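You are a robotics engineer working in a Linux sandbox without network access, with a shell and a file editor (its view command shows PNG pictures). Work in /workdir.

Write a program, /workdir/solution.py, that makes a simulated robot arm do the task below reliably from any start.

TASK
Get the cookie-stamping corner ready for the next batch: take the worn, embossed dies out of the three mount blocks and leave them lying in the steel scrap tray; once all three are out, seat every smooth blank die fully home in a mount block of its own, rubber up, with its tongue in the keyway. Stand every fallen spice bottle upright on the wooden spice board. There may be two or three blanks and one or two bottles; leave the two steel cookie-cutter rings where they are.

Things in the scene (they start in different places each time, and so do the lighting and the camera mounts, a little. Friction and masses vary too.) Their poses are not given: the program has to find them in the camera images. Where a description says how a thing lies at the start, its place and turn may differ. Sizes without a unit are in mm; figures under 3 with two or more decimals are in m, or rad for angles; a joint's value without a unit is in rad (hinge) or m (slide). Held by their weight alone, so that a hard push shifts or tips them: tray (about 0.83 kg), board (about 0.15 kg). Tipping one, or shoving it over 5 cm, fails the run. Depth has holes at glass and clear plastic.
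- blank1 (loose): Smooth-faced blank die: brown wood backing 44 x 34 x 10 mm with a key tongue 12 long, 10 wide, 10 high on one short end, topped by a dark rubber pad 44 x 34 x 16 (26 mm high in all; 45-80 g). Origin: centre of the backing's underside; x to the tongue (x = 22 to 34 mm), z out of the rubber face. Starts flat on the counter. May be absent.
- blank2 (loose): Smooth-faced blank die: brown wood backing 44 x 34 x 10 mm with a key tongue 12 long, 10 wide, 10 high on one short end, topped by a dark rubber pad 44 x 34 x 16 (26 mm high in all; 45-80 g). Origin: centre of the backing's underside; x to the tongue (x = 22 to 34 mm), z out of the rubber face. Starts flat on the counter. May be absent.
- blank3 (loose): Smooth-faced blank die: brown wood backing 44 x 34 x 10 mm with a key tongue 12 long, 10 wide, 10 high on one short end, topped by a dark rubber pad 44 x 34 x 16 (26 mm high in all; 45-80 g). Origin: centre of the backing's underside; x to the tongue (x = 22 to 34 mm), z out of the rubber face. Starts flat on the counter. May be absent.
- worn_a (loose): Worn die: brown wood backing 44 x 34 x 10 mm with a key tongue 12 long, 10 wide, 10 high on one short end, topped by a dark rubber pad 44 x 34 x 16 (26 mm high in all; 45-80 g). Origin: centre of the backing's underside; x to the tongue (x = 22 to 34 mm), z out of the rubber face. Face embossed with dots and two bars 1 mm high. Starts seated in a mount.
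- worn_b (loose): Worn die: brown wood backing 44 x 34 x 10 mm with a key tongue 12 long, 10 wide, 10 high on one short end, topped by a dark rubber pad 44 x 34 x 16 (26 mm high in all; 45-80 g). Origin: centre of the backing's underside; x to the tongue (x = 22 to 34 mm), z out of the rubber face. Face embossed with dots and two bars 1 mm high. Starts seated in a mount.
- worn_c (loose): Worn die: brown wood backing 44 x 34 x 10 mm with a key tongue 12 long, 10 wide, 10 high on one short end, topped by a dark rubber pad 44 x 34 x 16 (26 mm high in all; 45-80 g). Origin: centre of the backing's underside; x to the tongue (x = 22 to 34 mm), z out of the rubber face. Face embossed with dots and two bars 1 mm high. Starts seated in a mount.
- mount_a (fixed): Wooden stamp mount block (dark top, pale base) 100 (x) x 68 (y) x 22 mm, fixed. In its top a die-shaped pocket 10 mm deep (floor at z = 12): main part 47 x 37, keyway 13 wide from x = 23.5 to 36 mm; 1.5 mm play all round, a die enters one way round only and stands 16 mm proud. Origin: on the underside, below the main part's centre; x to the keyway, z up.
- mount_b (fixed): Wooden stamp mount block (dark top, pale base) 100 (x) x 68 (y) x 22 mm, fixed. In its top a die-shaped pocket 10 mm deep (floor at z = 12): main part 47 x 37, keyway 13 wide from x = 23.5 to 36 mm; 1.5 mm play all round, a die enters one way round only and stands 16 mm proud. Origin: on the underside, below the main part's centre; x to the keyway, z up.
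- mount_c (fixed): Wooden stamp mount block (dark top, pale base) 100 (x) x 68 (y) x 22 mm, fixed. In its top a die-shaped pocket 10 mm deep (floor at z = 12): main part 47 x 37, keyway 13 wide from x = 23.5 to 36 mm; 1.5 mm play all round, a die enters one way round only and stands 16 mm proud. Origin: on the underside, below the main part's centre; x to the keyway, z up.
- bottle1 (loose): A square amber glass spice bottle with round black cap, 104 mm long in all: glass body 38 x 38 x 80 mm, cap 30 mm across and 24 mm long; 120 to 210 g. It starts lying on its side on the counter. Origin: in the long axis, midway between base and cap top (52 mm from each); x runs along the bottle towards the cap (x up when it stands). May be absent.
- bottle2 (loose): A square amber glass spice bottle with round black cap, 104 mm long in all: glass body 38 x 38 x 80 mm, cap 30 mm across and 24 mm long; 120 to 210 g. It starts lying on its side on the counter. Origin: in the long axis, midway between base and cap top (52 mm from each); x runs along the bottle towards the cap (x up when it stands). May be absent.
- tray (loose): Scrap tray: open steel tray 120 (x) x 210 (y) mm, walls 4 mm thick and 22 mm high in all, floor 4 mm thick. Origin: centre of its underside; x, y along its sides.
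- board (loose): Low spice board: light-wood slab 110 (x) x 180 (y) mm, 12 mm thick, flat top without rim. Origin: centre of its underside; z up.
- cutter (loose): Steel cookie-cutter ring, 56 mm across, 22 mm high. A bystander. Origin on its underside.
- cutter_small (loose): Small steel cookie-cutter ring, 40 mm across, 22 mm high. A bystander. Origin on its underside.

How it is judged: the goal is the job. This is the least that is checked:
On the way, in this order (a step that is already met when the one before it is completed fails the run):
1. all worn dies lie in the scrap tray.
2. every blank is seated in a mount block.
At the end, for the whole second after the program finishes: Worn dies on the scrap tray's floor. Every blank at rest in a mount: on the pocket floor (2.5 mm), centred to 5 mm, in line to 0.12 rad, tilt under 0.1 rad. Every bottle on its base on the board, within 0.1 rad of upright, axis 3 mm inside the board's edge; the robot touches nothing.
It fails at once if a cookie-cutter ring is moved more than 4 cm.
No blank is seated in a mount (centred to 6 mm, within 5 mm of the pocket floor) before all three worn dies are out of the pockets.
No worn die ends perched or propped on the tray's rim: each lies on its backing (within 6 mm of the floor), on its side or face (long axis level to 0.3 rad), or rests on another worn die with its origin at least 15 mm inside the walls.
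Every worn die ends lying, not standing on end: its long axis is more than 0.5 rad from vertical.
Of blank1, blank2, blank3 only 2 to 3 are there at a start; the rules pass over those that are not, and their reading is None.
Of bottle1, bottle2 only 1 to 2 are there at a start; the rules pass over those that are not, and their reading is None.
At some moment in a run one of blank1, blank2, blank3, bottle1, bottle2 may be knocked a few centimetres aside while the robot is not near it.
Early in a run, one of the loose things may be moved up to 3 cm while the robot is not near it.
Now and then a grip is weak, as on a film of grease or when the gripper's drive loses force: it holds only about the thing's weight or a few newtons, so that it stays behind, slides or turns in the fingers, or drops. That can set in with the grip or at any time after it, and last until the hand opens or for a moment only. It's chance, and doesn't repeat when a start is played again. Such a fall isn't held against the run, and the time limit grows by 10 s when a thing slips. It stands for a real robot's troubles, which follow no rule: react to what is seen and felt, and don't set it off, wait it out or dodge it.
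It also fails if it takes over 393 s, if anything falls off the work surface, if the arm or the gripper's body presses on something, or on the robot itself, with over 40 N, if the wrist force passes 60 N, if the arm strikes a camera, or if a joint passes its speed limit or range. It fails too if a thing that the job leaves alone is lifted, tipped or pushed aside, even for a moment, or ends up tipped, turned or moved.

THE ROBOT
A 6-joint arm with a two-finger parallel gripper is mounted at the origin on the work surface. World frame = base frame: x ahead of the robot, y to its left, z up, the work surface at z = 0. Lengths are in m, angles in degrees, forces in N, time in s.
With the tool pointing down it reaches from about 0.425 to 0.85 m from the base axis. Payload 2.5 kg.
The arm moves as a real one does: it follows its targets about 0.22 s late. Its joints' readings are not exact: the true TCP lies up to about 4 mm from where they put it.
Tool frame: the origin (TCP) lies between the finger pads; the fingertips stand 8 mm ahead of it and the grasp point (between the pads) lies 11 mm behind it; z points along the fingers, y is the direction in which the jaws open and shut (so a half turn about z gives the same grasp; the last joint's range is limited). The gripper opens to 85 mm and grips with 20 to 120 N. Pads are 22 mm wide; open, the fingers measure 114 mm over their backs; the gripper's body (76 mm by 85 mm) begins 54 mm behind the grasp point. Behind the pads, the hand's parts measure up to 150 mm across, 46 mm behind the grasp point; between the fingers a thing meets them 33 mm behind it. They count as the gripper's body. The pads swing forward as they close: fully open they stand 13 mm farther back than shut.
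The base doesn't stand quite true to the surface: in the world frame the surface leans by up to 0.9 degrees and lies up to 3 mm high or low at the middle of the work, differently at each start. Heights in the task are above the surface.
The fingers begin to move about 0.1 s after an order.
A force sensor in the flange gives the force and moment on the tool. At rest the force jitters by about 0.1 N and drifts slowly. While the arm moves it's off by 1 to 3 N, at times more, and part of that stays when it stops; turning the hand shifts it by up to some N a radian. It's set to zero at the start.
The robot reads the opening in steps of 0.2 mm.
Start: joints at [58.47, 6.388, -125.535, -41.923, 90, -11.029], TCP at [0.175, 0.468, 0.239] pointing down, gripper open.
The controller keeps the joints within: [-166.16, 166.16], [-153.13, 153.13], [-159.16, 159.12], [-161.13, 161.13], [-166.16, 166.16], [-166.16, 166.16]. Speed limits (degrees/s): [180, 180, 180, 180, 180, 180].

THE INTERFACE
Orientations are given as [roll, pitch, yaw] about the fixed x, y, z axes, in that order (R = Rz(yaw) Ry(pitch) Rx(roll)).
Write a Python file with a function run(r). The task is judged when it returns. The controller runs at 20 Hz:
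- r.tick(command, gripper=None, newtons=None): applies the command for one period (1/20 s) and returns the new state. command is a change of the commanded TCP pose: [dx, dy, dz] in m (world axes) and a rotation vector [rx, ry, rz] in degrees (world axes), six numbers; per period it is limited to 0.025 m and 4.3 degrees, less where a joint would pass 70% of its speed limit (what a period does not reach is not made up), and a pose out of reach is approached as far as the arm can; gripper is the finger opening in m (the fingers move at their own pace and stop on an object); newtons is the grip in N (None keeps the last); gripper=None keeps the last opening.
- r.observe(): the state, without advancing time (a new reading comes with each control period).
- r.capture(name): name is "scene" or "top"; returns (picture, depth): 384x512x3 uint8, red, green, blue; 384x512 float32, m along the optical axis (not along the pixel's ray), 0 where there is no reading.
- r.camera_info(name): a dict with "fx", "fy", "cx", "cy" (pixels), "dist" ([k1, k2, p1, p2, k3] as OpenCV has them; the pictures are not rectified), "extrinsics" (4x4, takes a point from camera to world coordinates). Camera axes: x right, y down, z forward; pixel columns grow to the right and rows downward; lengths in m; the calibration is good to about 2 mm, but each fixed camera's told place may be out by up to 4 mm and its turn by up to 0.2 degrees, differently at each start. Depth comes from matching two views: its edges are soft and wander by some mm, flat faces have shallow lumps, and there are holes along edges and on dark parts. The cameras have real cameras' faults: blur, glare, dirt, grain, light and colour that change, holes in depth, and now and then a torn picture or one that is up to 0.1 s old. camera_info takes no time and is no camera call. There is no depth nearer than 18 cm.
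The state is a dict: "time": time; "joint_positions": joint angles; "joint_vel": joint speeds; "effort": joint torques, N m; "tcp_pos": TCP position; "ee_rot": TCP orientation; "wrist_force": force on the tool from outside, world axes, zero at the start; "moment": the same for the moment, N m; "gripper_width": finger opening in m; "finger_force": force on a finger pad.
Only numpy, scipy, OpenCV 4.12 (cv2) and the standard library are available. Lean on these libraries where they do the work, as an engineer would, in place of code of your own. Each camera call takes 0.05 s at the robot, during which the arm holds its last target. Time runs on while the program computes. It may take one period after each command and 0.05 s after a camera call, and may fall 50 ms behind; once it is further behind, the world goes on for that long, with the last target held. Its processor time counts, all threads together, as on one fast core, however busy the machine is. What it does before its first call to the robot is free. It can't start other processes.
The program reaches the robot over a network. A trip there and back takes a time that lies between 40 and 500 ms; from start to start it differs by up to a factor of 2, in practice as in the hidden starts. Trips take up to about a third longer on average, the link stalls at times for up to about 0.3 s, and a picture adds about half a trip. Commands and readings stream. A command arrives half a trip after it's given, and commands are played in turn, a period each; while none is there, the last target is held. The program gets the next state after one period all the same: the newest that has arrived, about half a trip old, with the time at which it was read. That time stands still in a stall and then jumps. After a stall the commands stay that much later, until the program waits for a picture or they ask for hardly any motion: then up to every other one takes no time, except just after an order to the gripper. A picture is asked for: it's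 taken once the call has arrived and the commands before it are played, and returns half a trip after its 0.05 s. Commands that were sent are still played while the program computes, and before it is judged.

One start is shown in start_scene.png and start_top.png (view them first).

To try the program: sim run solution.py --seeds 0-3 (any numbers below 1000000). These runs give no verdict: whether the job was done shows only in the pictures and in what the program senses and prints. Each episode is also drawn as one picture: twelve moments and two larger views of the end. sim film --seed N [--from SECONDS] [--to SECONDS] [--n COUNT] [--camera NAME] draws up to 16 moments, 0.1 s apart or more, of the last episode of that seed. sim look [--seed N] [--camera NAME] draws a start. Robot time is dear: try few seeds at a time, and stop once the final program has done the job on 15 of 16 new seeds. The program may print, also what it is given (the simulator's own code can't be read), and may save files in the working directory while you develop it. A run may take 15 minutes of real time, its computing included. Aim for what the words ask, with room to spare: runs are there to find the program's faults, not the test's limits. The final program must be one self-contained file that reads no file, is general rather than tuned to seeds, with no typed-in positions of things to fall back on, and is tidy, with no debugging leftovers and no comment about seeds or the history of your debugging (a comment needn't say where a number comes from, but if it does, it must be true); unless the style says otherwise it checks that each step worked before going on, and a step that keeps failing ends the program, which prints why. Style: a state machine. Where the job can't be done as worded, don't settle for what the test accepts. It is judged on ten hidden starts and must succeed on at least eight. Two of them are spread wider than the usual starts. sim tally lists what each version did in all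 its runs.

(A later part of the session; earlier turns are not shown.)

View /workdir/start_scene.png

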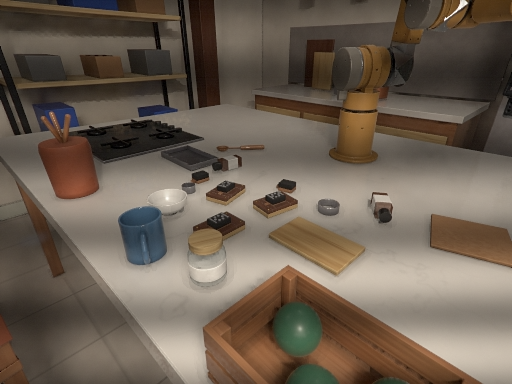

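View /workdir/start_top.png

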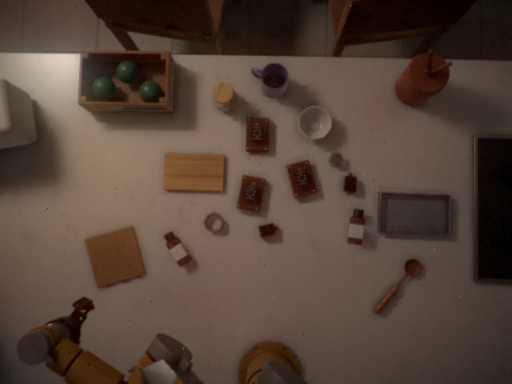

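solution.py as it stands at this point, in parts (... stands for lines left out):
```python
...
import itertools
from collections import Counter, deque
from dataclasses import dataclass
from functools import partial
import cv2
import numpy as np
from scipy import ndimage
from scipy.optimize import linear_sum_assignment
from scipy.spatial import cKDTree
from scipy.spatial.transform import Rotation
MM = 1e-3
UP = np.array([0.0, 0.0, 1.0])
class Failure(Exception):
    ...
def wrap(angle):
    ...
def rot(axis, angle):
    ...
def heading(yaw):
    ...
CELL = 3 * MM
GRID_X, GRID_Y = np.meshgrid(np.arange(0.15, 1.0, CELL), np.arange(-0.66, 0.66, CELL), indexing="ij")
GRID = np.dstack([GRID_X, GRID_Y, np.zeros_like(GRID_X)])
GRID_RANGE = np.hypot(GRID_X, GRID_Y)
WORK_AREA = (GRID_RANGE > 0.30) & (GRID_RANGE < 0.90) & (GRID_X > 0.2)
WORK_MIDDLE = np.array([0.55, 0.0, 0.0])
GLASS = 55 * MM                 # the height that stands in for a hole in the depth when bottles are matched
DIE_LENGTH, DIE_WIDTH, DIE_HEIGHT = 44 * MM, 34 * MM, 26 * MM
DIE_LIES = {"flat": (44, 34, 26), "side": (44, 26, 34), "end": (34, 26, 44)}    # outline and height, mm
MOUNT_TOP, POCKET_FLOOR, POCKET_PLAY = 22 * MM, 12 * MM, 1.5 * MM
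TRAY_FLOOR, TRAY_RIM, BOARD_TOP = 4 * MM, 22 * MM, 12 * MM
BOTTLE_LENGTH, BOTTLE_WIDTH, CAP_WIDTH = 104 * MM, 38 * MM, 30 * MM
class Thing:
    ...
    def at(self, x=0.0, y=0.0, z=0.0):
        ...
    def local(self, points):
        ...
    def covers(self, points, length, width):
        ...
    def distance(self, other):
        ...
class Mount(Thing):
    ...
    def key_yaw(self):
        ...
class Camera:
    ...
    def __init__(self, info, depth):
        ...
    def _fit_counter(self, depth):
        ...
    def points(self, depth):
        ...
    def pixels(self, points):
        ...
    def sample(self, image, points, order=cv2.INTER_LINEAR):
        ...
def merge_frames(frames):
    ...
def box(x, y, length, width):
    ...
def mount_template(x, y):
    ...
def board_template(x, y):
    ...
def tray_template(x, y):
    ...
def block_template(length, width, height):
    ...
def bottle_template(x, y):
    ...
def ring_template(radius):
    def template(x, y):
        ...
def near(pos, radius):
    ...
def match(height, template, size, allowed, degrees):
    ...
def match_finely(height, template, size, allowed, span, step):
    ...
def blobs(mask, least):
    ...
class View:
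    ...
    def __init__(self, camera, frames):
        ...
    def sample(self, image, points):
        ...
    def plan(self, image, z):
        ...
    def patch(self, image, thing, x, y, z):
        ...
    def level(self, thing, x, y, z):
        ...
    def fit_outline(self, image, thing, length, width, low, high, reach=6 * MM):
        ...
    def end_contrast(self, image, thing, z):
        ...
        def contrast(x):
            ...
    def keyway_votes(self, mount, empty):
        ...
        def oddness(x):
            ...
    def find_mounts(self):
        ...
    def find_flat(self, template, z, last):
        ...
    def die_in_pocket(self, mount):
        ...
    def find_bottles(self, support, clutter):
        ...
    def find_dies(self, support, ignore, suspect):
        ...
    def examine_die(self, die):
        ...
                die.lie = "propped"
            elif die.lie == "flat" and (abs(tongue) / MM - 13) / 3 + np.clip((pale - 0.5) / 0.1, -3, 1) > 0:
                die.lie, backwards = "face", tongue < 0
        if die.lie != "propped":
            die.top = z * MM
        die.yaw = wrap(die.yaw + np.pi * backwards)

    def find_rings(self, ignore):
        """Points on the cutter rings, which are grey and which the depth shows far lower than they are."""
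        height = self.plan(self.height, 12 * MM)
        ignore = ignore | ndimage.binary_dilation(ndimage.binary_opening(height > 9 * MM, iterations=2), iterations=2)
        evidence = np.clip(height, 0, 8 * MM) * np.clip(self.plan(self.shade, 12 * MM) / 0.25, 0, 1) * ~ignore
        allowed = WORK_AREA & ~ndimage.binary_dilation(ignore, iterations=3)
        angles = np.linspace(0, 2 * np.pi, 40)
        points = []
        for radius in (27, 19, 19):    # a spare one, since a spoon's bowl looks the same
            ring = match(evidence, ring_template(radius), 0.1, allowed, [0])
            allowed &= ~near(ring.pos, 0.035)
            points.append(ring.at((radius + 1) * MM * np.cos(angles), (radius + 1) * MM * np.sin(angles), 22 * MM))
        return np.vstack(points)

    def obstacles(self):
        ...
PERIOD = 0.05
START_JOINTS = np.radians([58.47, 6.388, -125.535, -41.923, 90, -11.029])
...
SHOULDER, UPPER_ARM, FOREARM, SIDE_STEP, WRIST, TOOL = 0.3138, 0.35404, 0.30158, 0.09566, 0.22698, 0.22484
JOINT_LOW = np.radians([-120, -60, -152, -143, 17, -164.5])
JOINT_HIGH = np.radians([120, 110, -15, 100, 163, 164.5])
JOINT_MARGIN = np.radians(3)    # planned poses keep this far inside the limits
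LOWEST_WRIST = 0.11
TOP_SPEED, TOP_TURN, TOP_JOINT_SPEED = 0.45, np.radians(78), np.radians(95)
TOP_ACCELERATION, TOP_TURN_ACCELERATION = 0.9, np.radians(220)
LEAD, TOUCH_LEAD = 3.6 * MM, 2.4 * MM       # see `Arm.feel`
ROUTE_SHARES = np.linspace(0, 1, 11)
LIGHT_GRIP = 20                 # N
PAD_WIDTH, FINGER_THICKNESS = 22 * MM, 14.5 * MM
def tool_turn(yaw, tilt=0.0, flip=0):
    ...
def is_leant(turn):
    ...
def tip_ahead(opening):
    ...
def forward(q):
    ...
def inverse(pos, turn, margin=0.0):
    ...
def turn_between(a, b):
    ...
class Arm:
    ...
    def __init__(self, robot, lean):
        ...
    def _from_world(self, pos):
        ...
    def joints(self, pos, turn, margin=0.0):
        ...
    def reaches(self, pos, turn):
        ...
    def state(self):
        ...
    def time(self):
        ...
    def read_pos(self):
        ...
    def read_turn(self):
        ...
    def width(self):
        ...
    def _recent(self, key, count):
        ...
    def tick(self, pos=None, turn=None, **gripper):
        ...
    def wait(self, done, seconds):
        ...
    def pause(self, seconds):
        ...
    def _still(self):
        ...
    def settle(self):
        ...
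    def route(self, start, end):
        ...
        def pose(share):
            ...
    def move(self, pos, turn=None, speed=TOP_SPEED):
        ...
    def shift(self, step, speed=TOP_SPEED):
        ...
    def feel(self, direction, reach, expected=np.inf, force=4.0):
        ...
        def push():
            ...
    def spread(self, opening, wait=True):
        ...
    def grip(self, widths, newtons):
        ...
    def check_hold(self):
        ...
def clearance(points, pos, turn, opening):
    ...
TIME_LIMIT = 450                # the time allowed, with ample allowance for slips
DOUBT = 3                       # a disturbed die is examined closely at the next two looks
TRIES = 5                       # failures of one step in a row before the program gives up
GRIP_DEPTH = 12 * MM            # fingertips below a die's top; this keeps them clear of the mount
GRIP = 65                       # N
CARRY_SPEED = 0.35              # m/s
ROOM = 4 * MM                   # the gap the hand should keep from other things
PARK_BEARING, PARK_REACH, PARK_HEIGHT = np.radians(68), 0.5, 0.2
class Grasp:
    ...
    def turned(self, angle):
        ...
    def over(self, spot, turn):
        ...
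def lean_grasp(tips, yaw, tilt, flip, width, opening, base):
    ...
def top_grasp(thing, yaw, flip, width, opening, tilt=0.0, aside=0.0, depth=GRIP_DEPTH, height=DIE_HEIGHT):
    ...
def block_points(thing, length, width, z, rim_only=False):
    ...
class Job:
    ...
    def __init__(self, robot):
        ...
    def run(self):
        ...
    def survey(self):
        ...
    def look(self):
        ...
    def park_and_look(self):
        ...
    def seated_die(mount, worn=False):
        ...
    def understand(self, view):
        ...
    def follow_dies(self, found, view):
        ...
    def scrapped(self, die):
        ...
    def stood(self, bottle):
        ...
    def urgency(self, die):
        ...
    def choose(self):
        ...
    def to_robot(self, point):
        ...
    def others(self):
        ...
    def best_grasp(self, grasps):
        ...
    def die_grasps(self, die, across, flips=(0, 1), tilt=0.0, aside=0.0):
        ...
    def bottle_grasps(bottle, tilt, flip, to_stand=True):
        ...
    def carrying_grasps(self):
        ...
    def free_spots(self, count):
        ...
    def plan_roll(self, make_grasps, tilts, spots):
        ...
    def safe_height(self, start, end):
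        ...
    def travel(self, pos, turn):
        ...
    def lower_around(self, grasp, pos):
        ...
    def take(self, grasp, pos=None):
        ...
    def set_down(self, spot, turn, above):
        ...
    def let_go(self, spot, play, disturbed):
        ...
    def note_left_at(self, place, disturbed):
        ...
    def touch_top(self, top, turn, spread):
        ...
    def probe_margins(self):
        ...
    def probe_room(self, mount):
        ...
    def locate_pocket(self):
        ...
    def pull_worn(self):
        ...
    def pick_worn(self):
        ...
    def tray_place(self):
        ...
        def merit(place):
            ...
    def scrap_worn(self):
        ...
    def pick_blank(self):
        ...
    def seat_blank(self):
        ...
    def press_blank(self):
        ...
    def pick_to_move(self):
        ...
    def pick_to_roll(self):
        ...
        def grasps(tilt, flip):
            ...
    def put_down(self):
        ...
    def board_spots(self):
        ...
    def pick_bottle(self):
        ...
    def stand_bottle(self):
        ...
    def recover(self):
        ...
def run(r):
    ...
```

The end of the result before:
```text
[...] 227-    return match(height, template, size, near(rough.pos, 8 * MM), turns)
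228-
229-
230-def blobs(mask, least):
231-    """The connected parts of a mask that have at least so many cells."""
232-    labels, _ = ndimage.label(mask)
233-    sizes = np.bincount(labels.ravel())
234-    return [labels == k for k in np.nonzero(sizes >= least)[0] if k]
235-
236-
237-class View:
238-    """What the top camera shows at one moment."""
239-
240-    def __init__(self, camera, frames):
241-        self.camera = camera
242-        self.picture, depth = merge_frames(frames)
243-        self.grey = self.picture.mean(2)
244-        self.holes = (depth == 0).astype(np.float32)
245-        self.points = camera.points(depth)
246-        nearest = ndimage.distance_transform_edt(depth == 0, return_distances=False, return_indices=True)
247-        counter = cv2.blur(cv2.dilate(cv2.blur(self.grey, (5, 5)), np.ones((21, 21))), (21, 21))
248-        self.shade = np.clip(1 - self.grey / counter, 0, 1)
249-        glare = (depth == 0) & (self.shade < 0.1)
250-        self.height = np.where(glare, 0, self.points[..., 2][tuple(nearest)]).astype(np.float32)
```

```bash
cd /workdir && sed -n 275,405p p3_job.py; grep -n "def find_rings" -A25 solution.py; cat by.py caps.py; python3 caps.py 34966 0.44 -0.1 0.12
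```

View /workdir/start_top.png

```text
            else:
                for aside, across in itertools.product((0,) if tilt else (0, 9, -9), ("width", "length")):
                    yield from self.die_grasps(self.target, across, tilt=tilt, aside=aside * MM)

    def free_spots(self, count):
        """Places on the bare counter with room for the hand, nearest to the target first."""
        taken = np.zeros(GRID_X.shape, np.uint8)
        cells = np.round((self.others()[:, :2] - GRID[0, 0, :2]) / CELL).astype(int)
        cells = cells[((cells >= 0) & (cells < taken.shape)).all(1)]
        taken[tuple(cells.T)] = 1
        taken = (cv2.boxFilter(taken, -1, (3, 3), normalize=False) >= 3) | self.tray.covers(GRID, 0.12, 0.21)
        room = ndimage.distance_transform_edt(~taken) * CELL
        wanted = 0.095 if self.target in self.bottles else 0.07
        cost = np.linalg.norm(GRID - self.target.pos, axis=2) + 20 * np.maximum(wanted - room, 0)
        cost[(GRID_RANGE < 0.48) | (GRID_RANGE > 0.72) | (np.abs(GRID_Y) > GRID_X)] = np.inf
        spots = []
        for _ in range(count):
            spots.append(GRID[np.unravel_index(np.argmin(cost), cost.shape)].copy())
            cost[near(spots[-1], 0.06)] = np.inf
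        return spots

    def plan_roll(self, make_grasps, tilts, spots):
        """Choose a leant grasp, and a pose over one of the spots with the thing rolled a quarter turn, if any."""
        points = self.others()
        points = points[(points[:, 2] > 0.016) & (np.linalg.norm(points - spots[0], axis=1) < 0.45)][::2]
        best = None
        for tilt, flip in itertools.product(np.radians(tilts), (0, 1)):
            grasp = self.best_grasp(make_grasps(tilt, flip))
            if grasp is None:
                continue
            start = self.arm.joints(grasp.pos, grasp.turn)
            poses = []
            for (rank, spot), yaw in itertools.product(enumerate(spots), np.radians(range(0, 360, 15))):
                turn = tool_turn(yaw, tilt - np.pi / 2, flip)
                pos = grasp.over(spot, turn)
                q = self.arm.joints(pos - 15 * MM * UP, turn, JOINT_MARGIN)
                if q is not None and all(self.arm.reaches(pos - back * turn[:, 2], turn) for back in (0, 0.03)):
                    strain = np.maximum(0.35 - np.minimum(q - JOINT_LOW, JOINT_HIGH - q), 0).sum()
                    poses.append((10 * rank + 5 * strain + np.abs(q - start)[3:].max(), spot, turn))
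            for _, spot, turn in sorted(poses, key=lambda pose: pose[0]):
                gap = min(grasp.gap, clearance(points, grasp.over(spot, turn), turn, grasp.opening) - 2 * ROOM)
                if best is None or gap > best[0] + 1 * MM or gap >= ROOM:
                    best = gap, grasp, (spot, turn)
                if gap >= min(ROOM, grasp.gap):
                    break
            if best and best[0] >= ROOM:
                break
        if best is None:
            return None, None
        if best[0] < 0 and getattr(self.best_grasp(self.carrying_grasps()), "gap", -1) > best[1].gap + ROOM:
            return None, None
        print('DBG   roll gap %.0f' % (best[0] / MM), np.degrees(self.arm.joints(best[1].pos, best[1].turn)).round(), np.degrees(self.arm.joints(best[1].over(*best[2]), best[2][1])).round())
        return best[1:]

    # ---- moving helpers ----------------------------------------------------

    def safe_height(self, start, end):
        """The TCP height at which the hand and its load clear everything between two poses."""
        leant = is_leant(start[1]) or is_leant(end[1])
        hang = 0.07 if leant else self.grasp.foot[2] if self.arm.held_width else 8 * MM
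        polar = [[np.hypot(p[0], p[1]), np.arctan2(p[1], p[0])] for p in (start[0], end[0])]
        radii, bearings = np.linspace(*polar, 40).T
        way = cKDTree(np.c_[radii * np.cos(bearings), radii * np.sin(bearings)])
        points = self.obstacles[self.obstacles[:, 2] > 0.015]
        off = way.query(points[:, :2], distance_upper_bound=0.2)[0]
        wide = leant or self.target in self.bottles
        under = points[off < (0.1 if wide else 0.06), 2].max(initial=0.025) + hang
        beside = points[off < (0.18 if leant else 0.1), 2].max(initial=0.0) - (0.0 if leant else 0.04)
        return min(max(under, beside) + 0.015, 0.25)

    def travel(self, pos, turn):
        """Rise, cross over whatever lies on the way, and come down to a pose.  If the hand cannot turn on the direct
        way, it does so at middle reach."""
        arm = self.arm
        start, end = (arm.pos, arm.turn), (pos, turn)
        middle = [(0.56 * p / np.hypot(p[0], p[1]), t) for p, t in (start, end)]
        for stops in ([start, end], [start, middle[0], end], [start, middle[1], end], [start, *middle, end]):
            height = max(self.safe_height(a, b) for a, b in zip(stops, stops[1:]))
            floors = [start[0][2]] + [0] * (len(stops) - 2) + [pos[2]]
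            raised = [(np.r_[p[:2], max(height, z)], t) for (p, t), z in zip(stops, floors)]
            poses = [start] + raised + [end]
            legs = [(a, b) for a, b in zip(poses, poses[1:]) if not (np.allclose(a[0], b[0]) and a[1] is b[1])]
            if all(arm.route(*leg) for leg in legs):
                self.parked = False
                for _, goal in legs:
                    arm.move(*goal, speed=CARRY_SPEED if arm.held_width else TOP_SPEED)
                return
        raise Failure("there is no way there within the arm's reach")

    def lower_around(self, grasp, pos):
        """Bring the open fingers down around a thing, feeling for anything in their way."""
        tips = grasp.pos + tip_ahead(grasp.opening) * grasp.turn[:, 2]
        drop = self.target.top + 4 * MM - tips[2] + PAD_WIDTH / 2 * abs(grasp.turn[2, 0])
        if np.linalg.norm(self.arm.pos - pos) > 0.025:
            self.arm.spread(grasp.opening, wait=False)
            self.travel(pos + drop * UP, grasp.turn)
        else:
            self.arm.shift((drop + 3 * MM) * UP)
            self.arm.move(pos + (drop + 3 * MM) * UP, grasp.turn)
            self.arm.spread(grasp.opening, wait=False)
            self.arm.move(pos + drop * UP)
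        touch = self.arm.feel(-UP, drop, force=5.0)
        if touch is not None and touch[2] > pos[2] + 3 * MM:
            raise Failure("the fingers came down on something")

    def take(self, grasp, pos=None):
        """Grip a thing and lift it clear of what it lay on."""
        self.grasp = grasp
        self.lower_around(grasp, self.to_robot(grasp.pos) if pos is None else pos)
        unsure = self.target.lie not in ("flat", "standing")
        self.arm.grip((grasp.width - 9 * MM * unsure, grasp.width + 14 * MM * unsure), GRIP)
        print('DBG   width %.1f force %.0f' % (self.arm.width / MM, self.arm.state['finger_force']))
        self.arm.shift(15 * MM * UP, speed=0.04)

    def set_down(self, spot, turn, above):
        """Lower what is held onto a spot until it touches.  Returns how much too high that was."""
        pos = self.to_robot(self.grasp.over(spot, turn))
        self.travel(pos + above * UP, turn)
        touch = self.arm.feel(-UP, above + 14 * MM, above - (10 if is_leant(turn) else 2) * MM)
        self.arm.check_hold()
        print('DBG   early %.1f' % (((self.arm.pos if touch is None else touch)[2] - pos[2]) / MM), touch is None)
        return (self.arm.pos if touch is None else touch)[2] - pos[2]

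    def let_go(self, spot, play, disturbed):
        """Open the fingers and draw the hand back."""
        arm = self.arm
        arm.pause(0.15)
        self.note_left_at(spot, disturbed)
        arm.spread(min(arm.width + play, 0.085))
        arm.shift(-(0.03 if is_leant(arm.turn) else 0.018) * arm.turn[:, 2], speed=0.08)

412:    def find_rings(self, ignore):
413-        """Points on the cutter rings, which are grey and which the depth shows far lower than they are."""
414-        height = self.plan(self.height, 12 * MM)
415-        ignore = ignore | ndimage.binary_dilation(ndimage.binary_opening(height > 9 * MM, iterations=2), iterations=2)
416-        evidence = np.clip(height, 0, 8 * MM) * np.clip(self.plan(self.shade, 12 * MM) / 0.25, 0, 1) * ~ignore
417-        allowed = WORK_AREA & ~ndimage.binary_dilation(ignore, iterations=3)
418-        angles = np.linspace(0, 2 * np.pi, 40)
419-        points = []
420-        for radius in (27, 19, 19):    # a spare one, since a spoon's bowl looks the same
421-            ring = match(evidence, ring_template(radius), 0.1, allowed, [0])
422-            allowed &= ~near(ring.pos, 0.035)
423-            points.append(ring.at((radius + 1) * MM * np.cos(angles), (radius + 1) * MM * np.sin(angles), 22 * MM))
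424-        return np.vstack(points)
425-
426-    def obstacles(self):
427-        """Points on everything that rises from the counter, the parked robot left out."""
428-        labels, _ = ndimage.label(ndimage.median_filter(self.height, 3) > 6 * MM)
429-        p = self.points[(labels > 0) & (np.bincount(labels.ravel())[labels] >= 20) & (self.holes == 0)]
430-        reach = np.hypot(p[:, 0], p[:, 1])
431-        robot = (reach < 0.3) | ((p[:, 2] > 0.06) & (p[:, 0] < 0.33))
432-        p = p[~robot & (reach < 1.1)]
433-        tall = p[p[:, 2] > 0.06][::3]
434-        return np.vstack([p, tall * [1, 1, 0.7], tall * [1, 1, 0.4]])
435-
436-
437-# --------------------------------------------------------------------------
from solution import *
import pickle,glob
o=[]
for f in sorted(glob.glob('data/r*.pkl')):
    d=pickle.load(open(f,'rb'));c=[x for _,x in d['caps']]
    g=[np.log(merge_frames(x)[0].mean(2)+8) for x in(c[:4],c[-3:])];g=[cv2.GaussianBlur(x,(0,0),.6)-cv2.GaussianBlur(x,(0,0),4) for x in g]
    im=np.clip(170+np.dstack([g[0],g[0],g[1]])*300,0,255).astype(np.uint8)[60:320,70:480];im=cv2.resize(im,None,fx=1.15,fy=1.15);cv2.putText(im,f[6:-4],(5,20),0,.6,(0,0,0));o.append(im)
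while len(o)%4:o.append(o[0]*0)
cv2.imwrite('pics/by.png',np.vstack([np.hstack(o[k:k+4]) for k in range(0,len(o),4)]))
import pickle,sys,numpy as np,cv2
exec(open('p0_head.py').read()+open('p1_vision.py').read())
d=pickle.load(open(f'data/r{sys.argv[1]}.pkl','rb'));x,y,s=map(float,sys.argv[2:5])
import itertools
G=[(t,[f for _,f in g]) for t,g in itertools.groupby(d['caps'],lambda c:c[0])]
cam=Camera(d['info'],merge_frames(G[0][1])[1]);out=[]
for t,fr in G:
    if len(sys.argv)>5 and not float(sys.argv[5])<=t<=float(sys.argv[6]):continue
    v=View(cam,fr[-3:]);g=np.linspace(-s,s,300);gx,gy=np.meshgrid(g,g);P=np.dstack([x-gy,y-gx,0*gx+.02])
    im=(np.clip(cam.sample(v.picture,P,cv2.INTER_CUBIC)/np.percentile(v.grey,90),0,1)**.7*255).astype(np.uint8)[...,::-1].copy()
    h=cv2.applyColorMap(np.clip((v.sample(v.height,P)+.01)/.07*255,0,255).astype(np.uint8),cv2.COLORMAP_TURBO);h[v.sample(v.holes,P)>.5]=0
    cv2.putText(im,'%.0f'%t,(2,15),0,.6,(0,0,255));out.append(np.vstack([im,h]))
while len(out)%5:out.append(out[0]*0)
cv2.imwrite('pics/m.png',np.vstack([np.hstack(out[k:k+5]) for k in range(0,len(out),5)]))
```

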